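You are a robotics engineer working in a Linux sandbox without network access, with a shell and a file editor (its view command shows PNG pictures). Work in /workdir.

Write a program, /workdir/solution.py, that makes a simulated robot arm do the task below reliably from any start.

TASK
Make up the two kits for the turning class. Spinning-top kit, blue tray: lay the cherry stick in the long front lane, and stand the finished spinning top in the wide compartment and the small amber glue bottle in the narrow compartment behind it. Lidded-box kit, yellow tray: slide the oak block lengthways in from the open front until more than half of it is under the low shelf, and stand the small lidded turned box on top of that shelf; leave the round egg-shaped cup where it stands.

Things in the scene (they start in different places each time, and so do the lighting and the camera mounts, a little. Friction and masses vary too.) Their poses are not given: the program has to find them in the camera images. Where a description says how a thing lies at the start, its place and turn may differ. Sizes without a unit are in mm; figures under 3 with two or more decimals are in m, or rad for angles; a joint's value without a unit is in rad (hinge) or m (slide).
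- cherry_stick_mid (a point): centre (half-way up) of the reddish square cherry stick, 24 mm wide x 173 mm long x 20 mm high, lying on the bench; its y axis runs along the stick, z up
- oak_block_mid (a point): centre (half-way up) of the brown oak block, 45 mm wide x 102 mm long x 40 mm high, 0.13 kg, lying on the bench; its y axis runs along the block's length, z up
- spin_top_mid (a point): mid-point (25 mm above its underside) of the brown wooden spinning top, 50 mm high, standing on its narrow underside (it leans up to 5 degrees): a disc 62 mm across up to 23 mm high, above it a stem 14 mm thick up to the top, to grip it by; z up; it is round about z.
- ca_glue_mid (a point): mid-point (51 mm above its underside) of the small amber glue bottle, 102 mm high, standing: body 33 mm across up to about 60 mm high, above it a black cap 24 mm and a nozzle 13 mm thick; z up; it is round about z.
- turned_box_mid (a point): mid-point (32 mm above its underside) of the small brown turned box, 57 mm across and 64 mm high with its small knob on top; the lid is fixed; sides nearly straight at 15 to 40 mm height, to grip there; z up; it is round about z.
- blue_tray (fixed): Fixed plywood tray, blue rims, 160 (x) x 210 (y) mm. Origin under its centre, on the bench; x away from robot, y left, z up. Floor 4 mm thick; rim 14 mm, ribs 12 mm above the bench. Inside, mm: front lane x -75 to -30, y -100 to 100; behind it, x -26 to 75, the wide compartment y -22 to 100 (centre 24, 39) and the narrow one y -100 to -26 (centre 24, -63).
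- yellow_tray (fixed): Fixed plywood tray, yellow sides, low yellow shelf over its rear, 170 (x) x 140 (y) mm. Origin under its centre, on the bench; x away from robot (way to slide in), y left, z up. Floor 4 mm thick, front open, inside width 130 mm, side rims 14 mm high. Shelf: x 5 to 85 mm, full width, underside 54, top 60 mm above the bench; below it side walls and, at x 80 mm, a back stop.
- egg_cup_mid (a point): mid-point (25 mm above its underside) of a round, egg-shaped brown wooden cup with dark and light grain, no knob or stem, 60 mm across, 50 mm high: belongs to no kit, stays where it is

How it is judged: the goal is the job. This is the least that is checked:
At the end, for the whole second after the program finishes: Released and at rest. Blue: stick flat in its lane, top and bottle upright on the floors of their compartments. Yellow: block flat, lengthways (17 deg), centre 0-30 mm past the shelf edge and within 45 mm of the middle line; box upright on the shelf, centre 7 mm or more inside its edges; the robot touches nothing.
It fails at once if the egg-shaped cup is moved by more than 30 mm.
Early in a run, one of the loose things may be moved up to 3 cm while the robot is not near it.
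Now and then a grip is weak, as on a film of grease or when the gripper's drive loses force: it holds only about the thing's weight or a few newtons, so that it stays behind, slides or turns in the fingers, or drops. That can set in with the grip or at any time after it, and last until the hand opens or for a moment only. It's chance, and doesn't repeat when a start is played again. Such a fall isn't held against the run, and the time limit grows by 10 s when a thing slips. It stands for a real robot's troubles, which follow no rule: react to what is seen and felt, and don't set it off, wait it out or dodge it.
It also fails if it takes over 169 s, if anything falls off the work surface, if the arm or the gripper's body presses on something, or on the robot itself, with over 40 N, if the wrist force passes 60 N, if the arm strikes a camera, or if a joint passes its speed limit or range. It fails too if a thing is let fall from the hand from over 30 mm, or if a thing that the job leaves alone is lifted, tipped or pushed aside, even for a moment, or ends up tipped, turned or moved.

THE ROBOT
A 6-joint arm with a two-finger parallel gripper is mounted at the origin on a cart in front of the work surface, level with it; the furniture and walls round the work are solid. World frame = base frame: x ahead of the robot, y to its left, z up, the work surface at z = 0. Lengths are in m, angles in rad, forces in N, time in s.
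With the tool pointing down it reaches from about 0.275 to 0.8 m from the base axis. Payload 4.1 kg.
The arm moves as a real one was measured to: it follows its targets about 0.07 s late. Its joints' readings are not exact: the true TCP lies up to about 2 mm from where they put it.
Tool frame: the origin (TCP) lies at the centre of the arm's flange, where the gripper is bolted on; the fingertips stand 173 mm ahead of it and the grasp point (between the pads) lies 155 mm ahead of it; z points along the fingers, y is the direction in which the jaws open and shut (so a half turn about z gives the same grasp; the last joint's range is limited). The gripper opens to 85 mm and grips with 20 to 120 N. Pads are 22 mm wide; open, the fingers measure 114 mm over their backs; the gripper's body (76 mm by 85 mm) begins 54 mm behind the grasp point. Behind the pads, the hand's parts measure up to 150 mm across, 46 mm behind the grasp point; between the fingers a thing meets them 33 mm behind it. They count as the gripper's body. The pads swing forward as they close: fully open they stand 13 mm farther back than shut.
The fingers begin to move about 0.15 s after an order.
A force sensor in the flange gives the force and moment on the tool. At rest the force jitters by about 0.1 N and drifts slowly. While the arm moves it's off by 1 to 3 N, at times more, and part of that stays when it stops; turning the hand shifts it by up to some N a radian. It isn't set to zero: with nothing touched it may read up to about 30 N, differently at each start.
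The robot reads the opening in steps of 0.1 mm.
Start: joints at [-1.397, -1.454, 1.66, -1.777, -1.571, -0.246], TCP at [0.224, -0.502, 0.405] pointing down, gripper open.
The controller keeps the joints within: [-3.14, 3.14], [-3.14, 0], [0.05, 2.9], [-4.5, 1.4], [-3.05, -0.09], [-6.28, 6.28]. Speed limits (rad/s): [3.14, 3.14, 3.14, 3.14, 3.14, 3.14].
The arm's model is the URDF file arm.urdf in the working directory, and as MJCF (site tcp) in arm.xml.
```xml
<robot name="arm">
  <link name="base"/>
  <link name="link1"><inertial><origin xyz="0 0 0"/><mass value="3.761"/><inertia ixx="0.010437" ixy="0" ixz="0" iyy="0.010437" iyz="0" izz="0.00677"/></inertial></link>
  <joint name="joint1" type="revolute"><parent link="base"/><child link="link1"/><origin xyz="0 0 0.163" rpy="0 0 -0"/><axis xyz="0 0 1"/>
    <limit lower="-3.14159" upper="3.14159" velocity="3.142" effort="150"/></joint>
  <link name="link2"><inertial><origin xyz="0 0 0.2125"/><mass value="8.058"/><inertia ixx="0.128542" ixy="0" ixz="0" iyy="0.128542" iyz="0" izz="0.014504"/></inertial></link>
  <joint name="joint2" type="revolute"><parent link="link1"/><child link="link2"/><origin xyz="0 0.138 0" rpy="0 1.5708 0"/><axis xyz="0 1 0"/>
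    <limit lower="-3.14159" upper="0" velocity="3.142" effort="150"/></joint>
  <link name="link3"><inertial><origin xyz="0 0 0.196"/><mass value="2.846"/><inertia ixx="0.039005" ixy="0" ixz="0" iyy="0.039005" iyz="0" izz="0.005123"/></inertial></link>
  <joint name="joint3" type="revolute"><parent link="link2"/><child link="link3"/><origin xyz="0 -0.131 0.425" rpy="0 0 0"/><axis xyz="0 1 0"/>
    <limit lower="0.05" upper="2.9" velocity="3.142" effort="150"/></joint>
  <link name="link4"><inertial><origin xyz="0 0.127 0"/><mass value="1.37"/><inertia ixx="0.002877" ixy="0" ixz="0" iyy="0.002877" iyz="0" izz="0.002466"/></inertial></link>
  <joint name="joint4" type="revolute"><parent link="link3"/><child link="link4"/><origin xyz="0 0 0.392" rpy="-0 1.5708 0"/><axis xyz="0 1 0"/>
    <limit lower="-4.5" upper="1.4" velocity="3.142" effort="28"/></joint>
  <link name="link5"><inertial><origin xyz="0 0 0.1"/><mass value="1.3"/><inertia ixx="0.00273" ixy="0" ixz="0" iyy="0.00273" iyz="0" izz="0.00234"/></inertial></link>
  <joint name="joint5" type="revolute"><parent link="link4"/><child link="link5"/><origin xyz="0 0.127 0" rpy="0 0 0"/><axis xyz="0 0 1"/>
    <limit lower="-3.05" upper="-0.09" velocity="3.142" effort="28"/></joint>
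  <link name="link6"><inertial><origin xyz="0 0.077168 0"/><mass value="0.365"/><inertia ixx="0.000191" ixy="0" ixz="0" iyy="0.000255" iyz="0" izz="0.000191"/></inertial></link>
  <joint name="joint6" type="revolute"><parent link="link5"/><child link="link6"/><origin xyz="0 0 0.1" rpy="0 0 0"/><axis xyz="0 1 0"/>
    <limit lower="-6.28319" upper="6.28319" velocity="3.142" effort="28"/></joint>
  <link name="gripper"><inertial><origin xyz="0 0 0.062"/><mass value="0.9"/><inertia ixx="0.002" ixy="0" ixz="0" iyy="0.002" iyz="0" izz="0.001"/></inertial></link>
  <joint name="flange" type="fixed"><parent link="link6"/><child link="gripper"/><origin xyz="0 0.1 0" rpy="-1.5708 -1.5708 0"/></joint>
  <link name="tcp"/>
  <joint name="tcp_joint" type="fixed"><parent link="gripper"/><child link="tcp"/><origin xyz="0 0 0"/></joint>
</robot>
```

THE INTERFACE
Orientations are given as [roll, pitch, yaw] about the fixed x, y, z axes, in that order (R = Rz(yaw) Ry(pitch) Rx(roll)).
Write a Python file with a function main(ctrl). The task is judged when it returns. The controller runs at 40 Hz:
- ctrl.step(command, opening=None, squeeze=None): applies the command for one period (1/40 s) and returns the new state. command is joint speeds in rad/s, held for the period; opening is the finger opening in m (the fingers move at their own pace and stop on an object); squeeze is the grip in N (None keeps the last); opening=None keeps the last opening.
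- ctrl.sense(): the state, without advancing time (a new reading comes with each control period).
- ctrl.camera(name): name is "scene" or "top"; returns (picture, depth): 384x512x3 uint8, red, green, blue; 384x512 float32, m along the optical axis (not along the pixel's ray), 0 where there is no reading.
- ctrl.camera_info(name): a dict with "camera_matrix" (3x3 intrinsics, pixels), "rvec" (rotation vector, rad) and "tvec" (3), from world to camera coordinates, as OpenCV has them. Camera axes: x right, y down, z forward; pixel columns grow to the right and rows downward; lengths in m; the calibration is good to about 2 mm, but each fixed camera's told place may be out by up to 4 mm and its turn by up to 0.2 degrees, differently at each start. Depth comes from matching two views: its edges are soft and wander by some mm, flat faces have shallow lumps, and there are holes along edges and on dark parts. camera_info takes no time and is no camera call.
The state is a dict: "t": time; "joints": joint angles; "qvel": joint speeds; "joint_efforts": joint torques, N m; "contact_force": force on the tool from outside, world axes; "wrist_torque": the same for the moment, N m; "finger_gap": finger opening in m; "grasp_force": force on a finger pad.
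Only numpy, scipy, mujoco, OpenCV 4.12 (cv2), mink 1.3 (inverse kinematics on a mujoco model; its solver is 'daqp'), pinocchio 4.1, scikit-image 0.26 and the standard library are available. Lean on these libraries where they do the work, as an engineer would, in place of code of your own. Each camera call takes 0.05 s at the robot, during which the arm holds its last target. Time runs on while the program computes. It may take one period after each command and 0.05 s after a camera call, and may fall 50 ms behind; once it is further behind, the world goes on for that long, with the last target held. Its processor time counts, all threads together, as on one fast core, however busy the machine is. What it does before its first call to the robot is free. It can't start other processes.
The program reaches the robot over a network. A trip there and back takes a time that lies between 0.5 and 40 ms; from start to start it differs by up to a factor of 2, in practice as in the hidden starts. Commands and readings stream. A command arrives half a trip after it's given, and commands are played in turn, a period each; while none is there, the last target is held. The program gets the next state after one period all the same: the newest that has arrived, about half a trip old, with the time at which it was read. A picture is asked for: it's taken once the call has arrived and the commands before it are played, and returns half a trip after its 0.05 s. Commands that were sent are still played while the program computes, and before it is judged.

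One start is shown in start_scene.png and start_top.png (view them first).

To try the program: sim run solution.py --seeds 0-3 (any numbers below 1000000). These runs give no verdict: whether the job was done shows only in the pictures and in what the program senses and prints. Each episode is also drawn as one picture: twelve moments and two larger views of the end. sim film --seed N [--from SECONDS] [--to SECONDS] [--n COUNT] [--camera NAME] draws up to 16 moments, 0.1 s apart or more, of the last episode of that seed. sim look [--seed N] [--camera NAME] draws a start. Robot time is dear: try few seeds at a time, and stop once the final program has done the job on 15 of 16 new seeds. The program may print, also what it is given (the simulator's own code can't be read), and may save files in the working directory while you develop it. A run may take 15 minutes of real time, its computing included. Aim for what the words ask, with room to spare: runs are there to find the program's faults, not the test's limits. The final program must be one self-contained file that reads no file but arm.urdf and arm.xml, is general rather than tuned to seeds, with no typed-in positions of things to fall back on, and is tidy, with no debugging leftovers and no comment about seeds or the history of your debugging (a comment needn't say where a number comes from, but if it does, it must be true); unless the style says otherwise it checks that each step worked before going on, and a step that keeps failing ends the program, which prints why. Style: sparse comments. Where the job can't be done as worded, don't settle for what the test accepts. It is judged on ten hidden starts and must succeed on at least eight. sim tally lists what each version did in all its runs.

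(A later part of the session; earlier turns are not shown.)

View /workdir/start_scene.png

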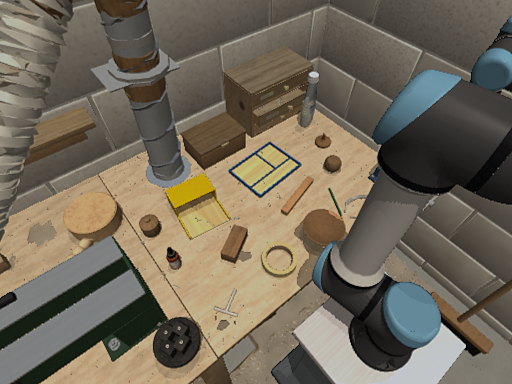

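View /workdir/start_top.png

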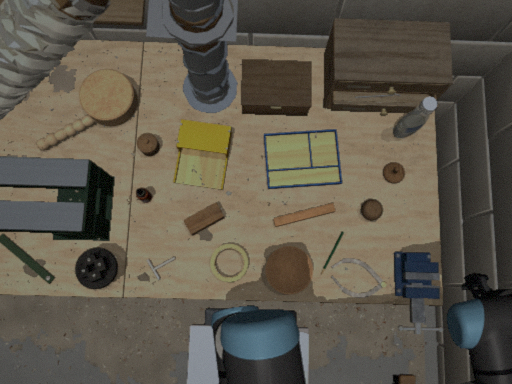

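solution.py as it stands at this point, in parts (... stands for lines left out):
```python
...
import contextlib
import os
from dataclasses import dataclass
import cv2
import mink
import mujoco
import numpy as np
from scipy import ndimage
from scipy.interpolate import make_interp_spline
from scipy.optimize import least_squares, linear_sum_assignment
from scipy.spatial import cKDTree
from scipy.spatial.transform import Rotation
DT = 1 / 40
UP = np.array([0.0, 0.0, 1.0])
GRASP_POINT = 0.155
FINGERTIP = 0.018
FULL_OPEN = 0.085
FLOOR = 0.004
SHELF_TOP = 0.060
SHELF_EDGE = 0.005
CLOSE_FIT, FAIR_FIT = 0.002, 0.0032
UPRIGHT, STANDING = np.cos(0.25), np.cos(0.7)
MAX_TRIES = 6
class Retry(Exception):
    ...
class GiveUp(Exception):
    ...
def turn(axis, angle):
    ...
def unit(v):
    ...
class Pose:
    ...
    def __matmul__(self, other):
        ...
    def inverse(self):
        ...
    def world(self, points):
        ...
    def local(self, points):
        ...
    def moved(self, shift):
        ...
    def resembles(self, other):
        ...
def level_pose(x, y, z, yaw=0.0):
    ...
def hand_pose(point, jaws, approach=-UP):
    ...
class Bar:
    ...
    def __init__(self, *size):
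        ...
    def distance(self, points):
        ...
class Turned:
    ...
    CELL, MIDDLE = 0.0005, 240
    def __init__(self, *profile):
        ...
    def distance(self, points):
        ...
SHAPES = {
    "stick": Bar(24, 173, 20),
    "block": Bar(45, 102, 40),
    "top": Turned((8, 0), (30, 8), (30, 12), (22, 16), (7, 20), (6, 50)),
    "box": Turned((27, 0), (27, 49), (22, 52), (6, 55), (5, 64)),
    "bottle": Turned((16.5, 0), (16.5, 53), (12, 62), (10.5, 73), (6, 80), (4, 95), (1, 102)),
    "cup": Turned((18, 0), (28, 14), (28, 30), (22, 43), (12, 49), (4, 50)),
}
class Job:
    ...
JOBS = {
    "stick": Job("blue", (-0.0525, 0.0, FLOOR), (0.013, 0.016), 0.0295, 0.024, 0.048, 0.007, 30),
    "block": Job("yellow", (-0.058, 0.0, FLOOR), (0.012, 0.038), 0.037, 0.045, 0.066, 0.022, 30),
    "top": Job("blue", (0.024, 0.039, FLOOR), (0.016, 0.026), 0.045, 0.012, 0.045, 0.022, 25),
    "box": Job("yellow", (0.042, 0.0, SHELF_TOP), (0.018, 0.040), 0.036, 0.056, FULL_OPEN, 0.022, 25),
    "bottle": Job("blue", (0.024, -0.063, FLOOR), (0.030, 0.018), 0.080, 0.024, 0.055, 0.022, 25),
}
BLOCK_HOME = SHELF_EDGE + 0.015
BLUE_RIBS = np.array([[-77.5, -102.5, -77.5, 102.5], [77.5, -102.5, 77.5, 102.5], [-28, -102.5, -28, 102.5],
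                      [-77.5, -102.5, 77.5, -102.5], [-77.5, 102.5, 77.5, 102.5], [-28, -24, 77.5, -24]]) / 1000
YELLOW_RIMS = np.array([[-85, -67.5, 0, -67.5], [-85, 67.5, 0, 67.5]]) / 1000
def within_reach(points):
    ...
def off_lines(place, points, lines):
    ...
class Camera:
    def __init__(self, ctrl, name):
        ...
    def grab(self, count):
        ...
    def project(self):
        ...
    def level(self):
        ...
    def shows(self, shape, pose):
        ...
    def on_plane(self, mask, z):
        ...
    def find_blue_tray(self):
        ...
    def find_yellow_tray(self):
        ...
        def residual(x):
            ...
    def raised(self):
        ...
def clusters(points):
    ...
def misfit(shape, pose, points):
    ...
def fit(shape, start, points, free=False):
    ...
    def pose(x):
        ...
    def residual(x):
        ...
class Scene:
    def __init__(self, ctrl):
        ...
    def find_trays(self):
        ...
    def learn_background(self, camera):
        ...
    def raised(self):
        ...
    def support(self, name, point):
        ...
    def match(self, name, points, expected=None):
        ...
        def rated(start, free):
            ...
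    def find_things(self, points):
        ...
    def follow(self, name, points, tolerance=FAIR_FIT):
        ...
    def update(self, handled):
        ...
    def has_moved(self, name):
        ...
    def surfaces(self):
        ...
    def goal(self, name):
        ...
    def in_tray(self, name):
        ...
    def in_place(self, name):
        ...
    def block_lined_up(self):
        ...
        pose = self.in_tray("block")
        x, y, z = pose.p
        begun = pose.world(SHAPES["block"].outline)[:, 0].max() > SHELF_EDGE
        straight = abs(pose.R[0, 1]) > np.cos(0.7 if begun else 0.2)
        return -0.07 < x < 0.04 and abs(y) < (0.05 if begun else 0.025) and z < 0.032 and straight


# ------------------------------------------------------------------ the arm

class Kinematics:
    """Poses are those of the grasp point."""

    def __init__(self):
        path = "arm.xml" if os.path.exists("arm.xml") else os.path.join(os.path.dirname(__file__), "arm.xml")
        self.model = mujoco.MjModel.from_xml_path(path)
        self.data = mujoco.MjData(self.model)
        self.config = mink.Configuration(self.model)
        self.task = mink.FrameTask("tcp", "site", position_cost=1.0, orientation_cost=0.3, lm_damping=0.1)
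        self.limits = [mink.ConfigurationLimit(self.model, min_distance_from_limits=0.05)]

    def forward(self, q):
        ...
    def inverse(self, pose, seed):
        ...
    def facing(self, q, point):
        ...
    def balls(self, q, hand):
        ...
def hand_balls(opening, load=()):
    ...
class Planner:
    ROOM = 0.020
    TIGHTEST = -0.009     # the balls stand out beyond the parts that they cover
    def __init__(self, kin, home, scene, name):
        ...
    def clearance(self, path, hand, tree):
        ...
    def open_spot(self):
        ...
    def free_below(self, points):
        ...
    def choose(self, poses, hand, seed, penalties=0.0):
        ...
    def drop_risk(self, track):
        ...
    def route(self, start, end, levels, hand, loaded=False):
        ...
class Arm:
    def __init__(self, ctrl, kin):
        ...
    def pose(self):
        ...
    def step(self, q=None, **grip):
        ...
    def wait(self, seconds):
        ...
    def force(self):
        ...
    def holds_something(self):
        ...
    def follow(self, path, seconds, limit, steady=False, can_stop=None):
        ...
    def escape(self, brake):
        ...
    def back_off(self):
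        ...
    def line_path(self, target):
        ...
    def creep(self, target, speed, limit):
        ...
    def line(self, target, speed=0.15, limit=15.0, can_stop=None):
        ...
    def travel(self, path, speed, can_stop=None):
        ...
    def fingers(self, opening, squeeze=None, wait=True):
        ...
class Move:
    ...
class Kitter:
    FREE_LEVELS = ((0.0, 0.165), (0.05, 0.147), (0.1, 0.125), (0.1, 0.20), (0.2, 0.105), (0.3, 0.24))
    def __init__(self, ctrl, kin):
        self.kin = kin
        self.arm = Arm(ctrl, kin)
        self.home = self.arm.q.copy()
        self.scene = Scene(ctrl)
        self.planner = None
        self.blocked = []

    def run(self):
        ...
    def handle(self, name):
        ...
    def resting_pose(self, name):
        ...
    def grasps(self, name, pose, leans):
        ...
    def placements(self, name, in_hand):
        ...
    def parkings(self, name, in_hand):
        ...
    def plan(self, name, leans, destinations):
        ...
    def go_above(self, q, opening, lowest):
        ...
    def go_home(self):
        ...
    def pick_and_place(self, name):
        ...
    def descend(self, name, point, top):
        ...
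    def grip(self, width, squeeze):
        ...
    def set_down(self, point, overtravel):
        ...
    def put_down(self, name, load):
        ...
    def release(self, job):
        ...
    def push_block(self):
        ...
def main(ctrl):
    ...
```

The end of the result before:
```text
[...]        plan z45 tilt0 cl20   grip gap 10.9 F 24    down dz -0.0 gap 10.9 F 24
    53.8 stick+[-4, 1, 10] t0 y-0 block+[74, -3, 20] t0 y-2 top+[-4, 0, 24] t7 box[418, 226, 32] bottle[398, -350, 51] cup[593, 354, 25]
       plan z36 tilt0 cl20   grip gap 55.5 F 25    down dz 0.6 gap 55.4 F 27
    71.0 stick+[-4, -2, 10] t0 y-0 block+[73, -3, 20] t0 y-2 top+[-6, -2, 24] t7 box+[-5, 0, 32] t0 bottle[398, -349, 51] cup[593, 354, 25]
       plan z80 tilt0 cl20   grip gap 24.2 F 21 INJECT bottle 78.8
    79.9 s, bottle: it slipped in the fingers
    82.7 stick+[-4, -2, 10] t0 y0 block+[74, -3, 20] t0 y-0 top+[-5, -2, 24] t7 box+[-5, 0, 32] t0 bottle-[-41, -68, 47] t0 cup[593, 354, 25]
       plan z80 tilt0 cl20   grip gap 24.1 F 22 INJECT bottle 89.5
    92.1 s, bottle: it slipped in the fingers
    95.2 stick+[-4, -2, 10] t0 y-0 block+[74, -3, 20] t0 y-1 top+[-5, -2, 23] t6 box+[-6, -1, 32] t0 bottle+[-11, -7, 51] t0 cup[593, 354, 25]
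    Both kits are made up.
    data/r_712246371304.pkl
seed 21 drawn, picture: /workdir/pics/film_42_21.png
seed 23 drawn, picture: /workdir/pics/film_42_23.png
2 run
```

```bash
cd /workdir; python3 - <<'E'
s=open('solution.py').read()
def rep(a,b):
    global s
    assert s.count(a)==1,(s.count(a),a)
    s=s.replace(a,b)
rep("        self.scene = Scene(ctrl)\n","        self.scene = first_look(ctrl)\n")
rep('''

# ------------------------------------------------------------------ the arm''','''

def first_look(ctrl):
    for _ in range(2):
        with contextlib.suppress(GiveUp):
            return Scene(ctrl)
    return Scene(ctrl)


# ------------------------------------------------------------------ the arm''')
rep('''        path = "arm.xml" if os.path.exists("arm.xml") else os.path.join(os.path.dirname(__file__), "arm.xml")
        self.model = mujoco.MjModel.from_xml_path(path)''','''        self.model = mujoco.MjModel.from_xml_path("arm.xml")''')
rep("import os\n","")
open('solution.py','w').write(s)
E
cat f1.py > f3.py; cat >> f3.py <<'E'
for _n in ("stick","block","top"): del JOBS[_n]
_left.update(bottle=3,box=2)
_p=Kitter.plan;_done=set()
def _pp(k,name,leans,dest):
    if k.scene.things[name].R[2,2]<STANDING:
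        _left[name]=0
        if name not in _done: _done.add(name);print('FORCE PARK');raise Retry('x')
    return _p(k,name,leans,dest)
Kitter.plan=_pp
_t=Arm.travel
def _tt(a,path,speed,can_stop=None): return _t(a,path,.3 if can_stop and _left[_cur[0]] else speed,can_stop)
Arm.travel=_tt
E
sed -i 's/(.3+.45\*/(.25+.15*/' f3.py; rm data/r_*; python3 mkdev.py f3.py; sim run dev.py --seeds 25,26 | cut -c1-220; sed -n '/^class Scene/,$p' solution.py
```

```text
seed 25: ran (110.32 s, 3.67 s of it while the program computed)
  peaks (forces smoothed over 0.04 s; joint_speed as a share of its limit): {'wrist_N': 15.25, 'joint_speed': 0.56}
  printed:
    1.2 stick[444, 108, 10] block[429, -116, 20] top[409, -317, 25] box[578, 328, 32] bottle[617, -294, 51] cup[390, 246, 25]
       plan z36 tilt0 cl20   grip gap 55.1 F 27 INJECT box 9.8
    10.9 s, box: it slipped in the fingers
    14.2 stick[443, 108, 10] block[427, -116, 20] top[409, -317, 24] box[484, 110, 29] t85 bottle[617, -293, 51] cup[390, 245, 25]
    FORCE PARK
       plan z42 tilt5 cl2   grip gap 54.5 F 25    down dz 2.8 gap 54.5 F 27
    29.6 stick[439, 108, 10] block[428, -116, 20] top[409, -317, 24] box[484, 274, 27] t90 bottle[617, -293, 51] cup[391, 245, 25]
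       plan z34 tilt43 cl14   grip gap 54.8 F 26    down dz 1.0 gap 54.8 F 27
    46.7 stick[439, 108, 10] block[429, -117, 20] top[409, -318, 24] box+[-6, 2, 32] t0 bottle[617, -294, 51] cup[390, 245, 25]
       plan z80 tilt0 cl20   grip gap 24.8 F 21 INJECT bottle 53.2
    54.3 s, bottle: it slipped in the fingers
    56.8 stick[439, 108, 10] block[432, -117, 20] top[409, -317, 24] box+[-6, 1, 32] t0 bottle[477, -171, 16] t91 cup[390, 245, 25]
    FORCE PARK
       plan z30 tilt1 cl20   grip gap 31.5 F 24    down dz 0.6 gap 31.5 F 24
    73.5 stick[439, 108, 10] block[428, -116, 20] top[410, -316, 24] box+[-6, 1, 32] t0 bottle[474, 290, 16] t90 cup[390, 245, 25]
       plan z23 tilt0 cl20   grip gap 31.1 F 25    down dz 0.0 gap 31.1 F 25
    90.9 stick[439, 110, 10] block[427, -117, 20] top[409, -317, 25] box+[-6, 1, 32] t0 bottle[474, -206, 16] t90 cup[391, 245, 25]
       plan z29 tilt32 cl15   grip gap 31.1 F 25    down dz 0.4 gap 30.6 F 30
    108.9 stick[439, 109, 10] block[428, -116, 20] top[408, -317, 24] box+[-6, 1, 32] t0 bottle+[-6, 0, 51] t0 cup[391, 245, 25]
    Both kits are made up.
    data/r_937046707780.pkl
seed 26: ran (107.98 s, 4.58 s of it while the program computed)
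  peaks (forces smoothed over 0.04 s; joint_speed as a share of its limit): {'wrist_N': 8.06, 'joint_speed': 0.56}
  printed:
    1.0 stick[471, -178, 10] block[455, 97, 20] top[644, -312, 25] box[423, 241, 32] bottle[465, -369, 51] cup[595, 343, 25]
       plan z36 tilt0 cl20   grip gap 55.5 F 25 INJECT box 11.1
    12.2 s, box: it slipped in the fingers
    15.6 stick[471, -178, 10] block[455, 96, 20] top[618, -310, 25] box[635, 198, 41] t42 bottle[465, -370, 51] cup[595, 343, 25]
    FORCE PARK
    14.7 s, box: the hand has no room there
    16.1 stick[470, -179, 10] block[455, 96, 20] top[617, -310, 25] box[635, 198, 41] t42 bottle[465, -369, 51] cup[595, 343, 25]
       plan z49 tilt6 cl16   grip gap 54.5 F 26    down dz 11.8 gap 54.5 F 27
    31.5 stick[470, -177, 10] block[455, 96, 20] top[617, -310, 25] box-[-11, -29, 35] t35 bottle[466, -370, 51] cup[595, 344, 25]
       plan z80 tilt0 cl20   grip gap 23.5 F 21 INJECT bottle 38.0
    39.1 s, bottle: it slipped in the fingers
    41.5 stick[471, -178, 10] block[455, 97, 20] top[617, -310, 26] box-[-11, -28, 35] t35 bottle[604, -174, 17] t85 cup[594, 343, 25]
    FORCE PARK
       plan z21 tilt5 cl20   grip gap 31.2 F 25    down dz 4.5 gap 31.1 F 24
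    56.5 stick[470, -178, 10] block[455, 97, 20] top[617, -311, 25] box-[-11, -28, 35] t35 bottle[375, -237, 22] t81 cup[595, 343, 25]
       plan z25 tilt34 cl20   grip gap 31.1 F 29    down dz 2.5 gap 31.1 F 29
    75.2 stick[471, -178, 10] block[455, 95, 20] top[618, -310, 25] box-[-11, -28, 35] t35 bottle+[-1, 7, 51] t0 cup[595, 344, 25]
       plan z98 tilt35 cl15   grip gap 55.0 F 26    down dz 7.4 gap 54.9 F 27
    90.0 stick[470, -180, 10] block[455, 97, 20] top[617, -310, 24] box[518, -85, 31] t81 bottle+[-2, 7, 51] t0 cup[595, 344, 25]
       plan z44 tilt34 cl18   grip gap 54.6 F 26    down dz 3.0 gap 54.6 F 26
    106.6 stick[469, -180, 10] block[455, 96, 20] top[617, -311, 25] box+[-4, 1, 32] t0 bottle+[-1, 7, 51] t0 cup[595, 343, 25]
    Both kits are made up.
    data/r_934086008203.pkl
seed 25 drawn, picture: /workdir/pics/film_44_25.png
seed 26 drawn, picture: /workdir/pics/film_44_26.png
2 run
class Scene:
    def __init__(self, ctrl):
        self.cameras = [Camera(ctrl, "top"), Camera(ctrl, "scene")]
        self.things, self.expected = {}, {}
        for camera in self.cameras:
            camera.grab(4)
            camera.level()
        self.find_trays()
        self.find_things(self.raised())
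        missing = [name for name in SHAPES if name not in self.things]
        if missing:
            raise GiveUp("cannot find: " + ", ".join(missing))
        for camera in self.cameras:
            self.learn_background(camera)
        self.things["top"] = self.follow("top", self.raised()) or self.things["top"]

    def find_trays(self):
        blues = [camera.find_blue_tray() for camera in self.cameras]
        found = [b for b in blues if b is not None]
        if not found:
            raise GiveUp("cannot find the blue tray")
        blue = np.mean(found, axis=0)
        # Both cameras' places are a little out: move each to their common opinion.
        for camera, own in zip(self.cameras, blues):
            if own is not None:
                camera.origin[:2] += (blue - own)[:2]
                camera.project()
        yellows = [y for y in (camera.find_yellow_tray() for camera in self.cameras) if y is not None]
        if not yellows:
            raise GiveUp("cannot find the yellow tray")
        self.trays = {name: level_pose(x, y, 0, yaw)
                      for name, (x, y, yaw) in (("blue", blue), ("yellow", yellows[0]))}
        for camera in self.cameras:
            for name, half in (("blue", (0.085, 0.110)), ("yellow", (0.092, 0.077))):
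                on_tray = (np.abs(self.trays[name].local(camera.points)[..., :2]) < half).all(axis=2)
                camera.background[on_tray] = np.inf

    def learn_background(self, camera):
        z = np.where(camera.seen, camera.points[..., 2], 0.2)
        near = camera.seen & (z > 0.006) & within_reach(camera.points)
        loose = np.zeros(z.shape, np.uint8)
        for name, pose in self.things.items():
            loose[near] |= SHAPES[name].distance(pose.local(camera.points[near])) < 0.008
        z[cv2.dilate(loose, np.ones((5, 5))) > 0] = 0
        camera.background = np.maximum(z, 0)

    def raised(self):
        return np.vstack([camera.points[camera.raised()] for camera in self.cameras])

    def support(self, name, point):
        """Height of the surface on which the thing would rest at this place."""
        x, y, _ = self.trays["yellow"].local(point)
        if abs(x) < 0.085 and abs(y) < 0.07:
            return SHELF_TOP if x > SHELF_EDGE and point[2] > SHELF_TOP else FLOOR
        x, y, _ = self.trays["blue"].local(point)
        return FLOOR if abs(x) < 0.08 and abs(y) < 0.105 else 0.0

    def match(self, name, points, expected=None):
        """Best (cost, pose) of a thing for a cluster of points. Once it has been seen, it may have toppled."""
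        shape = SHAPES[name]
        middle = points.mean(axis=0)
        axis = np.linalg.eigh(np.cov(points[:, :2].T))[1][:, 1]
        length = np.ptp(points[:, :2] @ axis)
        shortest, longest = (min(shape.span, 0.05), max(shape.span, shape.height)) if expected else [shape.span] * 2
        if not 0.7 * shortest < length < 1.2 * longest + 0.025:
            return np.inf, None

        def rated(start, free):
            pose = fit(shape, start, points, free)
            unseen = 1 - max(camera.shows(shape, pose) for camera in self.cameras[:2 if expected else 1])
            return misfit(shape, pose, points) + 0.002 * unseen + 0.0004 * free, pose

        yaw = np.arctan2(-axis[0], axis[1])
        standing = level_pose(*middle[:2], self.support(name, middle) + shape.height / 2, yaw)
        options = [rated(standing, False)]
        if expected:
            if np.linalg.norm(expected.p - middle) < 0.06:
                options.append(rated(expected, False))
            options.append(rated(options[0][1], True))
            low = np.r_[middle[:2], points[:, 2].max() - min(shape.span, shape.height) / 2]
            if shape.round:
                lying = turn([1, 0, 0], 2.1 if name == "top" else np.pi / 2)
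                options += [rated(Pose(low, turn(UP, yaw + k * np.pi / 4) @ lying), True) for k in range(8)]
            else:
                options.append(rated(Pose(low, standing.R @ turn([0, 1, 0], np.pi / 2)), True))
        cost, pose = min(options, key=lambda option: option[0])
        if name in ("box", "bottle") and pose.R[2, 2] > np.cos(0.12):
            pose = options[0][1]
        return cost, pose

    def find_things(self, points):
        names = [name for name in SHAPES if name not in self.things]
        groups = clusters(points)
        if not names or not groups:
            return
        matches = [[self.match(name, group, self.expected.get(name)) for group in groups] for name in names]
        costs = np.array([[min(m[0], 0.006) for m in row] for row in matches])
        for i, j in zip(*linear_sum_assignment(costs)):
            if costs[i, j] < 0.005:
                self.things[names[i]] = matches[i][j][1]

    def follow(self, name, points, tolerance=FAIR_FIT):
        """The thing's pose if it stands close to where it is expected, else None."""
        shape, pose = SHAPES[name], self.things[name]
        for reach in (0.015, 0.010):
            near = points[shape.distance(pose.local(points)) < reach]
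            if len(near) < 40:
                return None
            pose = fit(shape, pose, near, free=name == "top")
        close = np.linalg.norm(pose.p - self.things[name].p) < 0.012
        return pose if close and misfit(shape, pose, near) < tolerance else None

    def update(self, handled):
        for camera in self.cameras:
            camera.grab(3)
        points = self.raised()
        self.expected.update(self.things)
        doubtful = {handled} - {"block"}      # most of the block is out of sight once it is in place
        poses = {name: self.follow(name, points, CLOSE_FIT if name in doubtful else FAIR_FIT) for name in self.things}
        self.things = {name: pose for name, pose in poses.items() if pose is not None}
        for name, pose in self.things.items():
            points = points[SHAPES[name].distance(pose.local(points)) > 0.008]
        self.find_things(points)

    def has_moved(self, name):
        """Judges by whatever part of the thing the arm leaves in view."""
        for camera in self.cameras:
            camera.grab(1)
        shape, pose, points = SHAPES[name], self.things[name], self.raised()
        for other, there in self.things.items():
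            if other != name:
                points = points[SHAPES[other].distance(there.local(points)) > 0.008]
        away = shape.distance(pose.local(points[points[:, 2] < pose.p[2] + shape.height / 2 + 0.005]))
        strays = ((away > 0.007) & (away < 0.035)).sum()
        return strays > max(15, 0.04 * (away < 0.007).sum())

    def surfaces(self):
        """Points on all that stands on the bench or hangs over it."""
        parts = []
        for camera in self.cameras:
            P = camera.points[cv2.erode(camera.solid.astype(np.uint8), np.ones((2, 2))) > 0]
            own_arm = (P[:, 0] < 0.33) & (P[:, 2] > 0.15)
            parts.append(P[(P[:, 2] > 0.008) & (P[:, 0] > 0.22) & (P[:, 0] < 0.9) & ~own_arm])
        parts += [pose.world(SHAPES[name].outline) for name, pose in self.things.items()]
        for tray, lines in (("blue", BLUE_RIBS), ("yellow", YELLOW_RIMS)):    # too thin for the depth pictures
            rims = np.linspace(lines[:, :2], lines[:, 2:], 50).reshape(-1, 2)
            parts.append(self.trays[tray].world(np.column_stack([rims, np.full(len(rims), 0.014)])))
        P = np.vstack(parts)
        cells = np.round(P / 0.004).astype(np.int64) @ [1 << 20, 1 << 10, 1]
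        return P[np.unique(cells, return_index=True)[1]]

    def goal(self, name):
        job = JOBS[name]
        x, y, z = job.spot
        yaw = -np.pi / 2 if name == "block" else 0.0
        return self.trays[job.tray] @ level_pose(x, y, z + SHAPES[name].height / 2, yaw)

    def in_tray(self, name):
        return self.trays[JOBS[name].tray].inverse() @ self.things[name]

    def in_place(self, name):
        if name not in self.things:
            return False
        job, shape, pose = JOBS[name], SHAPES[name], self.in_tray(name)
        x, y, z = job.spot
        if name == "block":
            x = BLOCK_HOME
        if (np.abs(pose.p[:2] - (x, y)) > job.leeway).any():
            return False
        if shape.round:
            return pose.R[2, 2] > UPRIGHT and abs(pose.p[2] - shape.height / 2 - z) < 0.005
        flat = pose.world(shape.outline)[:, 2].max() < z + shape.height + 0.0065
        return flat and abs(pose.R[0 if name == "block" else 1, 1]) > np.cos(0.2)

    def block_lined_up(self):
        """Whether the block lies in the yellow tray such that a push will take it in."""
        pose = self.in_tray("block")
        x, y, z = pose.p
        begun = pose.world(SHAPES["block"].outline)[:, 0].max() > SHELF_EDGE
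        straight = abs(pose.R[0, 1]) > np.cos(0.7 if begun else 0.2)
        return -0.07 < x < 0.04 and abs(y) < (0.05 if begun else 0.025) and z < 0.032 and straight


def first_look(ctrl):
    for _ in range(2):
        with contextlib.suppress(GiveUp):
            return Scene(ctrl)
    return Scene(ctrl)


# ------------------------------------------------------------------ the arm

class Kinematics:
    """Poses are those of the grasp point."""

    def __init__(self):
        self.model = mujoco.MjModel.from_xml_path("arm.xml")
        self.data = mujoco.MjData(self.model)
        self.config = mink.Configuration(self.model)
        self.task = mink.FrameTask("tcp", "site", position_cost=1.0, orientation_cost=0.3, lm_damping=0.1)
        self.limits = [mink.ConfigurationLimit(self.model, min_distance_from_limits=0.05)]

    def forward(self, q):
        self.data.qpos[:] = q
        mujoco.mj_kinematics(self.model, self.data)
        R = self.data.site_xmat[0].reshape(3, 3).copy()
        return Pose(self.data.site_xpos[0] + GRASP_POINT * R[:, 2], R)

    def inverse(self, pose, seed):
        flange = pose.p - GRASP_POINT * pose.R[:, 2]
        self.task.set_target(mink.SE3.from_rotation_and_translation(mink.SO3.from_matrix(pose.R), flange))
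        self.config.update(seed)
        for _ in range(30):
            if np.linalg.norm(self.task.compute_error(self.config)) < 5e-5:
                return self.config.q
            step = mink.solve_ik(self.config, [self.task], 1.0, "daqp", damping=1e-6, limits=self.limits)
            self.config.integrate_inplace(step / max(1.0, 2 * np.abs(step).max()), 1.0)
        return None

    def facing(self, q, point):
        """The joints q, swung about the base towards the point with the hand's heading kept."""
        here = self.forward(q).p
< truncated lines 276-448 >
...003:
                    self.escape(brake)
                    raise Retry("it slipped in the fingers")
                if can_stop and self.state["grasp_force"] < self.firm[1] / 3 and can_stop(brake[-1]):
                    for q in brake:
                        self.step(q)
                    raise Retry("the grip went weak")
        return True

    def escape(self, brake):
        """After a slip: checks the fingers and rises, or the closing pads would swing on to the thing."""
        self.firm, self.opening = None, max(self.state["finger_gap"] - 0.012, 0.0)
        rise = self.line_path(self.pose.p + 0.018 * UP)[-1] - self.q
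        for q, share in zip(brake, np.sin(np.linspace(0.15, np.pi / 2, len(brake)))):
            self.step(q + share * rise, opening=self.opening)
        self.wait(0.5)

    def back_off(self):
        """Takes back the distance by which the targets have run ahead of the arm."""
        steps = min(1 + int(np.abs(self.q - self.state["joints"]).max() / 0.01), 4)
        for q in np.linspace(self.q, self.state["joints"], steps + 1)[1:]:
            self.step(q)
        self.wait(0.1)

    def line_path(self, target):
        start, path = self.pose, [self.q]
        count = 1 + int(np.linalg.norm(target - start.p) / 0.02)
        for point in np.linspace(start.p, target, count + 1)[1:]:
            path.append(self.kin.inverse(Pose(point, start.R), path[-1]))
            if path[-1] is None:
                raise Retry("the way is out of reach")
        return path

    def creep(self, target, speed, limit):
        """Straight and at an even speed. Returns False on contact."""
        return self.follow(self.line_path(target), np.linalg.norm(target - self.pose.p) / speed, limit, steady=True)

    def line(self, target, speed=0.15, limit=15.0, can_stop=None):
        length = np.linalg.norm(target - self.pose.p)
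        if length > 1e-4 and not self.follow(self.line_path(target), 0.25 + length / speed, limit, can_stop=can_stop):
            raise Retry("the hand met something")

    def travel(self, path, speed, can_stop=None):
        track = np.array([self.kin.forward(q).p for q in path])
        self.line(track[0])
        length = np.linalg.norm(np.diff(track, axis=0), axis=1).sum()
        sweep = np.abs(np.diff(path, axis=0)).max() * (len(path) - 1)
        if not self.follow(path, 0.4 + max(length / speed, sweep / 1.1), 22.0, can_stop=can_stop):
            raise Retry("the arm met something on its way")

    def fingers(self, opening, squeeze=None, wait=True):
        self.firm, self.weakened, self.opening = None, False, opening
        self.step(opening=opening, squeeze=squeeze)
        gaps = []
        while wait and len(gaps) < 80 and (len(gaps) < 14 or np.ptp(gaps[-5:]) > 0.0003):
            self.step()
            gaps.append(self.state["finger_gap"])


# ------------------------------------------------------------------ the job

@dataclass
class Move:
    thing: Pose
    grasp: Pose
    q_grasp: np.ndarray
    opening: float
    width: float
    carry: np.ndarray
    place: Pose


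class Kitter:
    FREE_LEVELS = ((0.0, 0.165), (0.05, 0.147), (0.1, 0.125), (0.1, 0.20), (0.2, 0.105), (0.3, 0.24))

    def __init__(self, ctrl, kin):
        self.kin = kin
        self.arm = Arm(ctrl, kin)
        self.home = self.arm.q.copy()
        self.scene = first_look(ctrl)
        self.planner = None
        self.blocked = []

    def run(self):
        tries = dict.fromkeys(JOBS, 0)
        while True:
            todo = [name for name in JOBS if not self.scene.in_place(name)]
            if not todo:
                return
            name = min(todo, key=lambda n: tries[n] // 3)
            tries[name] += 1
            if tries[name] > MAX_TRIES:
                raise GiveUp(f"the {name} is not in place after {MAX_TRIES} tries")
            try:
                self.handle(name)
            except Retry as trouble:
                print(f"{self.arm.state['t']:.1f} s, {name}: {trouble}")
            self.go_home()
            self.scene.update(name)

    def handle(self, name):
        if name not in self.scene.things:
            raise Retry("it is not to be seen")
        self.planner = Planner(self.kin, self.home, self.scene, name)
        if name != "block" or not self.scene.block_lined_up():
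            self.pick_and_place(name)
        if name == "block":
            self.push_block()

    def resting_pose(self, name):
        """The seen pose, with a lean that is too slight to matter taken out."""
        shape, pose = SHAPES[name], self.scene.things[name]
        if shape.round and pose.R[2, 2] > UPRIGHT:
            x, y, _ = pose.world([0, 0, 0.010])
            return level_pose(x, y, self.scene.support(name, pose.p) + shape.height / 2)
        return pose

    def grasps(self, name, pose, leans):
        """Hand poses for the thing as it lies, a penalty for each, and the width to be gripped.

        leans: for a toppled thing, how far the hand may lean towards its head.
        """
        job, shape = JOBS[name], SHAPES[name]
        rise = job.grip_z - shape.height / 2
        axis = pose.R[:, 2 if shape.round else 1]
        if shape.round and axis[2] > STANDING:
            jaws = [unit(np.cross(axis, [np.cos(a), np.sin(a), 0])) for a in np.arange(24) * np.pi / 12]
            tilts = np.array([0.0, 0.15, -0.15])
            return ([hand_pose(pose.p + rise * axis, j, turn(j, tilt) @ -axis) for tilt in tilts for j in jaws],
                    np.repeat(np.abs(tilts) / 20, len(jaws)), job.width)
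        if name == "top" or abs(axis[2]) > STANDING:
            raise Retry("it lies in a way that the hand cannot right")
        jaws = unit(np.cross(UP, axis))
        down = np.cross(jaws, axis)
        if shape.round:
            width, stations = shape.span, (0.033, 0.043, 0.023) if name == "bottle" else (0.031,)
            options = [(pose.p + (station - shape.height / 2) * axis - lift * down,
                        np.cos(lean) * down - np.sin(lean) * axis, lift / 3 + (leans[0] - lean) / 60)
                       for lift in (0.007, 0.013) for lean in leans for station in stations]
        else:
            width, lifts = job.width, (0, 0.012) if name == "block" else (0,)
            options = [(pose.p - (rise + lift) * down + shift * axis, down, abs(shift) / 3 + lift / 3)
                       for lift in lifts for shift in (0, -0.02, 0.02)]
        return ([hand_pose(point, side * jaws, approach) for point, approach, _ in options for side in (1, -1)],
                np.repeat([penalty for *_, penalty in options], 2), width)

    def placements(self, name, in_hand):
        """Hand poses that put the held thing at its goal."""
        goal = self.scene.goal(name)
        if SHAPES[name].round:
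            return [Pose(goal.p, turn(UP, a)) @ in_hand.inverse() for a in np.arange(24) * np.pi / 12]
        hands = [hand_pose(goal.p, side * goal.R[:, 0]) for side in (1, -1)]
        return [hand.moved(-hand.R @ in_hand.p) for hand in hands]

    def parkings(self, name, in_hand):
        """Hand poses that lay a toppled thing in the open, crosswise to the arm."""
        spot = self.planner.open_spot()
        point = np.r_[spot, SHAPES[name].span / 2 + in_hand.p[2]]
        return [hand_pose(point, side * unit(np.r_[spot, 0])) for side in (1, -1)]

    def plan(self, name, leans, destinations):
        planner, job, shape = self.planner, JOBS[name], SHAPES[name]
        thing = self.resting_pose(name)
        grasps, penalties, width = self.grasps(name, thing, leans)
        for failed in self.blocked:
            penalties = penalties + 0.01 * np.array([grasp.resembles(failed) for grasp in grasps])
        opening = job.opening if width == job.width else min(width + 0.018, FULL_OPEN)
        grasp, q_grasp = planner.choose(grasps, hand_balls(opening), self.kin.facing(self.home, thing.p), penalties)
        in_hand = grasp.inverse() @ thing
        place, q_place = planner.choose(destinations(name, in_hand), hand_balls(width + job.let_go), q_grasp)
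        load = in_hand.world(shape.outline)
        hang = max(pose.p[2] - pose.world(load)[:, 2].min() for pose in (grasp, place))
        levels = [(2 * h, max(h + hang, grasp.p[2] + 0.025), max(h + hang, place.p[2] + 0.025))
                  for h in (0.025, 0.038, 0.05, 0.065, 0.085, 0.11, 0.14)]
        carry = planner.route(q_grasp, q_place, levels, hand_balls(width, load), loaded=True)
        return Move(thing, grasp, q_grasp, opening, width, carry, place)

    def go_above(self, q, opening, lowest):
        """Brings the empty hand to a point over the joint position q."""
        arm = self.arm
        from_home = np.allclose(arm.q, self.home)
        levels = [(cost, None if from_home else z, z) for cost, z in self.FREE_LEVELS if z >= lowest]
        path = self.planner.route(arm.q, q, levels, hand_balls(opening))
        arm.fingers(opening, wait=False)
        arm.travel(path, 0.5)
        arm.wait(0.1)

    def go_home(self):
        arm = self.arm
        for _ in range(3):
            try:
                if not np.allclose(arm.q, self.home):
                    lowest = min(arm.pose.p[2] + 0.06, 0.165)
                    levels = [(cost, z, None) for cost, z in self.FREE_LEVELS if z >= lowest]
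                    arm.travel(self.planner.route(arm.q, self.home, levels, hand_balls(arm.opening)), 0.5)
                arm.wait(0.15)
                return
            except Retry as trouble:
                print(f"{arm.state['t']:.1f} s, withdrawing: {trouble}")
                arm.fingers(max(arm.state["finger_gap"] - 0.003, 0.0))
        raise GiveUp("the arm cannot withdraw")

    def pick_and_place(self, name):
        arm, job, shape = self.arm, JOBS[name], SHAPES[name]
        try:
            move = self.plan(name, (0.75, 0.55), self.placements)
        except Retry:
            # With no room to lean the hand over a toppled thing, first bring it into the open.
            if not shape.round or self.scene.things[name].R[2, 2] > STANDING:
                raise
            move = self.plan(name, (0.0,), self.parkings)
        in_hand = move.grasp.inverse() @ move.thing
        load = in_hand.world(shape.outline)
        top = move.grasp.world(load)[:, 2].max()

        self.go_above(move.q_grasp, move.opening, top + FINGERTIP + 0.025)
        self.descend(name, move.grasp.p, top)
        self.grip(move.width, job.squeeze)
        try:
            arm.line(self.kin.forward(move.carry[0]).p, speed=0.06, can_stop=lambda q: True)
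            arm.travel(move.carry, 0.16, can_stop=lambda q: self.planner.free_below(self.kin.forward(q).world(load)))
            # A height taken from the cameras is less sure than that of a thing standing on a known surface.
            self.set_down(move.place.p, 0.0015 if move.thing.R[2, 2] > 0.9999 else 0.005)
        except Retry:
            self.put_down(name, load)
            raise
        self.release(job)
        self.scene.things[name] = move.place @ in_hand

    def descend(self, name, point, top):
        """Down to the point, slowly from where the fingertips could land on the thing."""
        arm = self.arm
        if self.scene.has_moved(name):
            raise Retry("it is not where it was expected")
        arm.unloaded = arm.force()
        arm.line(np.r_[point[:2], max(top + FINGERTIP + 0.004, point[2])], speed=0.2)
        if not arm.creep(point, 0.018, 5.0):
            self.blocked.append(Pose(point, arm.pose.R))
            raise Retry("the fingers landed on something")
        arm.wait(0.05)

    def grip(self, width, squeeze):
        arm = self.arm
        opening = arm.opening
        arm.fingers(0.0, squeeze)
        gap, force = arm.state["finger_gap"], arm.state["grasp_force"]
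        if abs(gap - width) > 0.007 or force < squeeze / 3:
            arm.fingers(opening)
            raise Retry(f"poor grip ({1000 * gap:.0f} mm, {force:.0f} N)")
        # A thing that lies against a rim cannot centre itself in the jaws: give way to it.
        for _ in range(3):
            jaws = arm.pose.R[:, 1]
            push = (arm.force() - arm.unloaded) @ jaws
            if abs(push) < 6.0:
                break
            arm.line(arm.pose.p + np.clip(push / 8000, -0.003, 0.003) * jaws)
            arm.wait(0.1)
        arm.firm = gap, force

    def set_down(self, point, overtravel):
        arm = self.arm
        margin = 0.036 if arm.weakened else 0.025
        if arm.pose.p[2] > point[2] + margin + 0.005:
            arm.line(point + margin * UP, speed=0.06, limit=7.0)
        arm.wait(0.1)
        if arm.creep(point + 0.003 * UP, 0.016, 5.0):
            arm.creep(point - overtravel * UP, 0.008, 4.0)

    def put_down(self, name, load):
        """Lowers the load, if it is still held, on to whatever is below it."""
        arm = self.arm
        for _ in range(2):
            if not arm.holds_something():
                break
            points = arm.pose.world(load)
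            height = points[:, 2].min() - self.scene.support(name, points.mean(axis=0))
            with contextlib.suppress(Retry):
                arm.creep(arm.pose.p - (height + 0.001) * UP, 0.02, 5.0)
                self.release(JOBS[name])
        arm.firm = None

    def release(self, job):
        arm = self.arm
        arm.fingers(min(arm.state["finger_gap"] + job.let_go, FULL_OPEN))
        approach = arm.pose.R[:, 2]
        if approach[2] > -0.9:
            arm.line(arm.pose.p - 0.05 * approach, speed=0.08)

    def push_block(self):
        """Pushes the block's rear face with the edges of both pads."""
        arm, tray, shape = self.arm, self.scene.trays["yellow"], SHAPES["block"]
        block = self.scene.in_tray("block")
        opening, half_pad, height = 0.018, 0.011, FLOOR + FINGERTIP + 0.010
        rear = block.world(shape.outline)[:, 0].min()
        side = np.clip(block.p[1], -0.03, 0.03)
        start = tray.world([rear - half_pad - 0.014, side, height])
        end = tray.world([BLOCK_HOME - shape.span / 2 - half_pad, side, height])
        if np.allclose(arm.q, self.home):
            hands = [hand_pose(start, sign * tray.R[:, 1]) for sign in (1, -1)]
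            self.go_above(self.planner.choose(hands, hand_balls(opening), self.home)[1], opening, 0.1)
        else:
            arm.line(np.r_[arm.pose.p[:2], 0.085])
            arm.fingers(opening, wait=False)
            arm.line(np.r_[start[:2], 0.085])
        self.descend("block", start, FLOOR + shape.height)
        free = arm.creep(end, 0.03, 8.0)
        arm.wait(0.1)
        arm.line(arm.pose.p - 0.012 * tray.R[:, 0])
        if not free:
            raise Retry("it stuck while being pushed")
        self.scene.things["block"] = tray @ level_pose(BLOCK_HOME, side, FLOOR + shape.height / 2, -np.pi / 2)


def main(ctrl):
    kin = Kinematics()
    try:
        Kitter(ctrl, kin).run()
        print("Both kits are made up.")
    except GiveUp as reason:
        print(f"Stopped: {reason}.")
```

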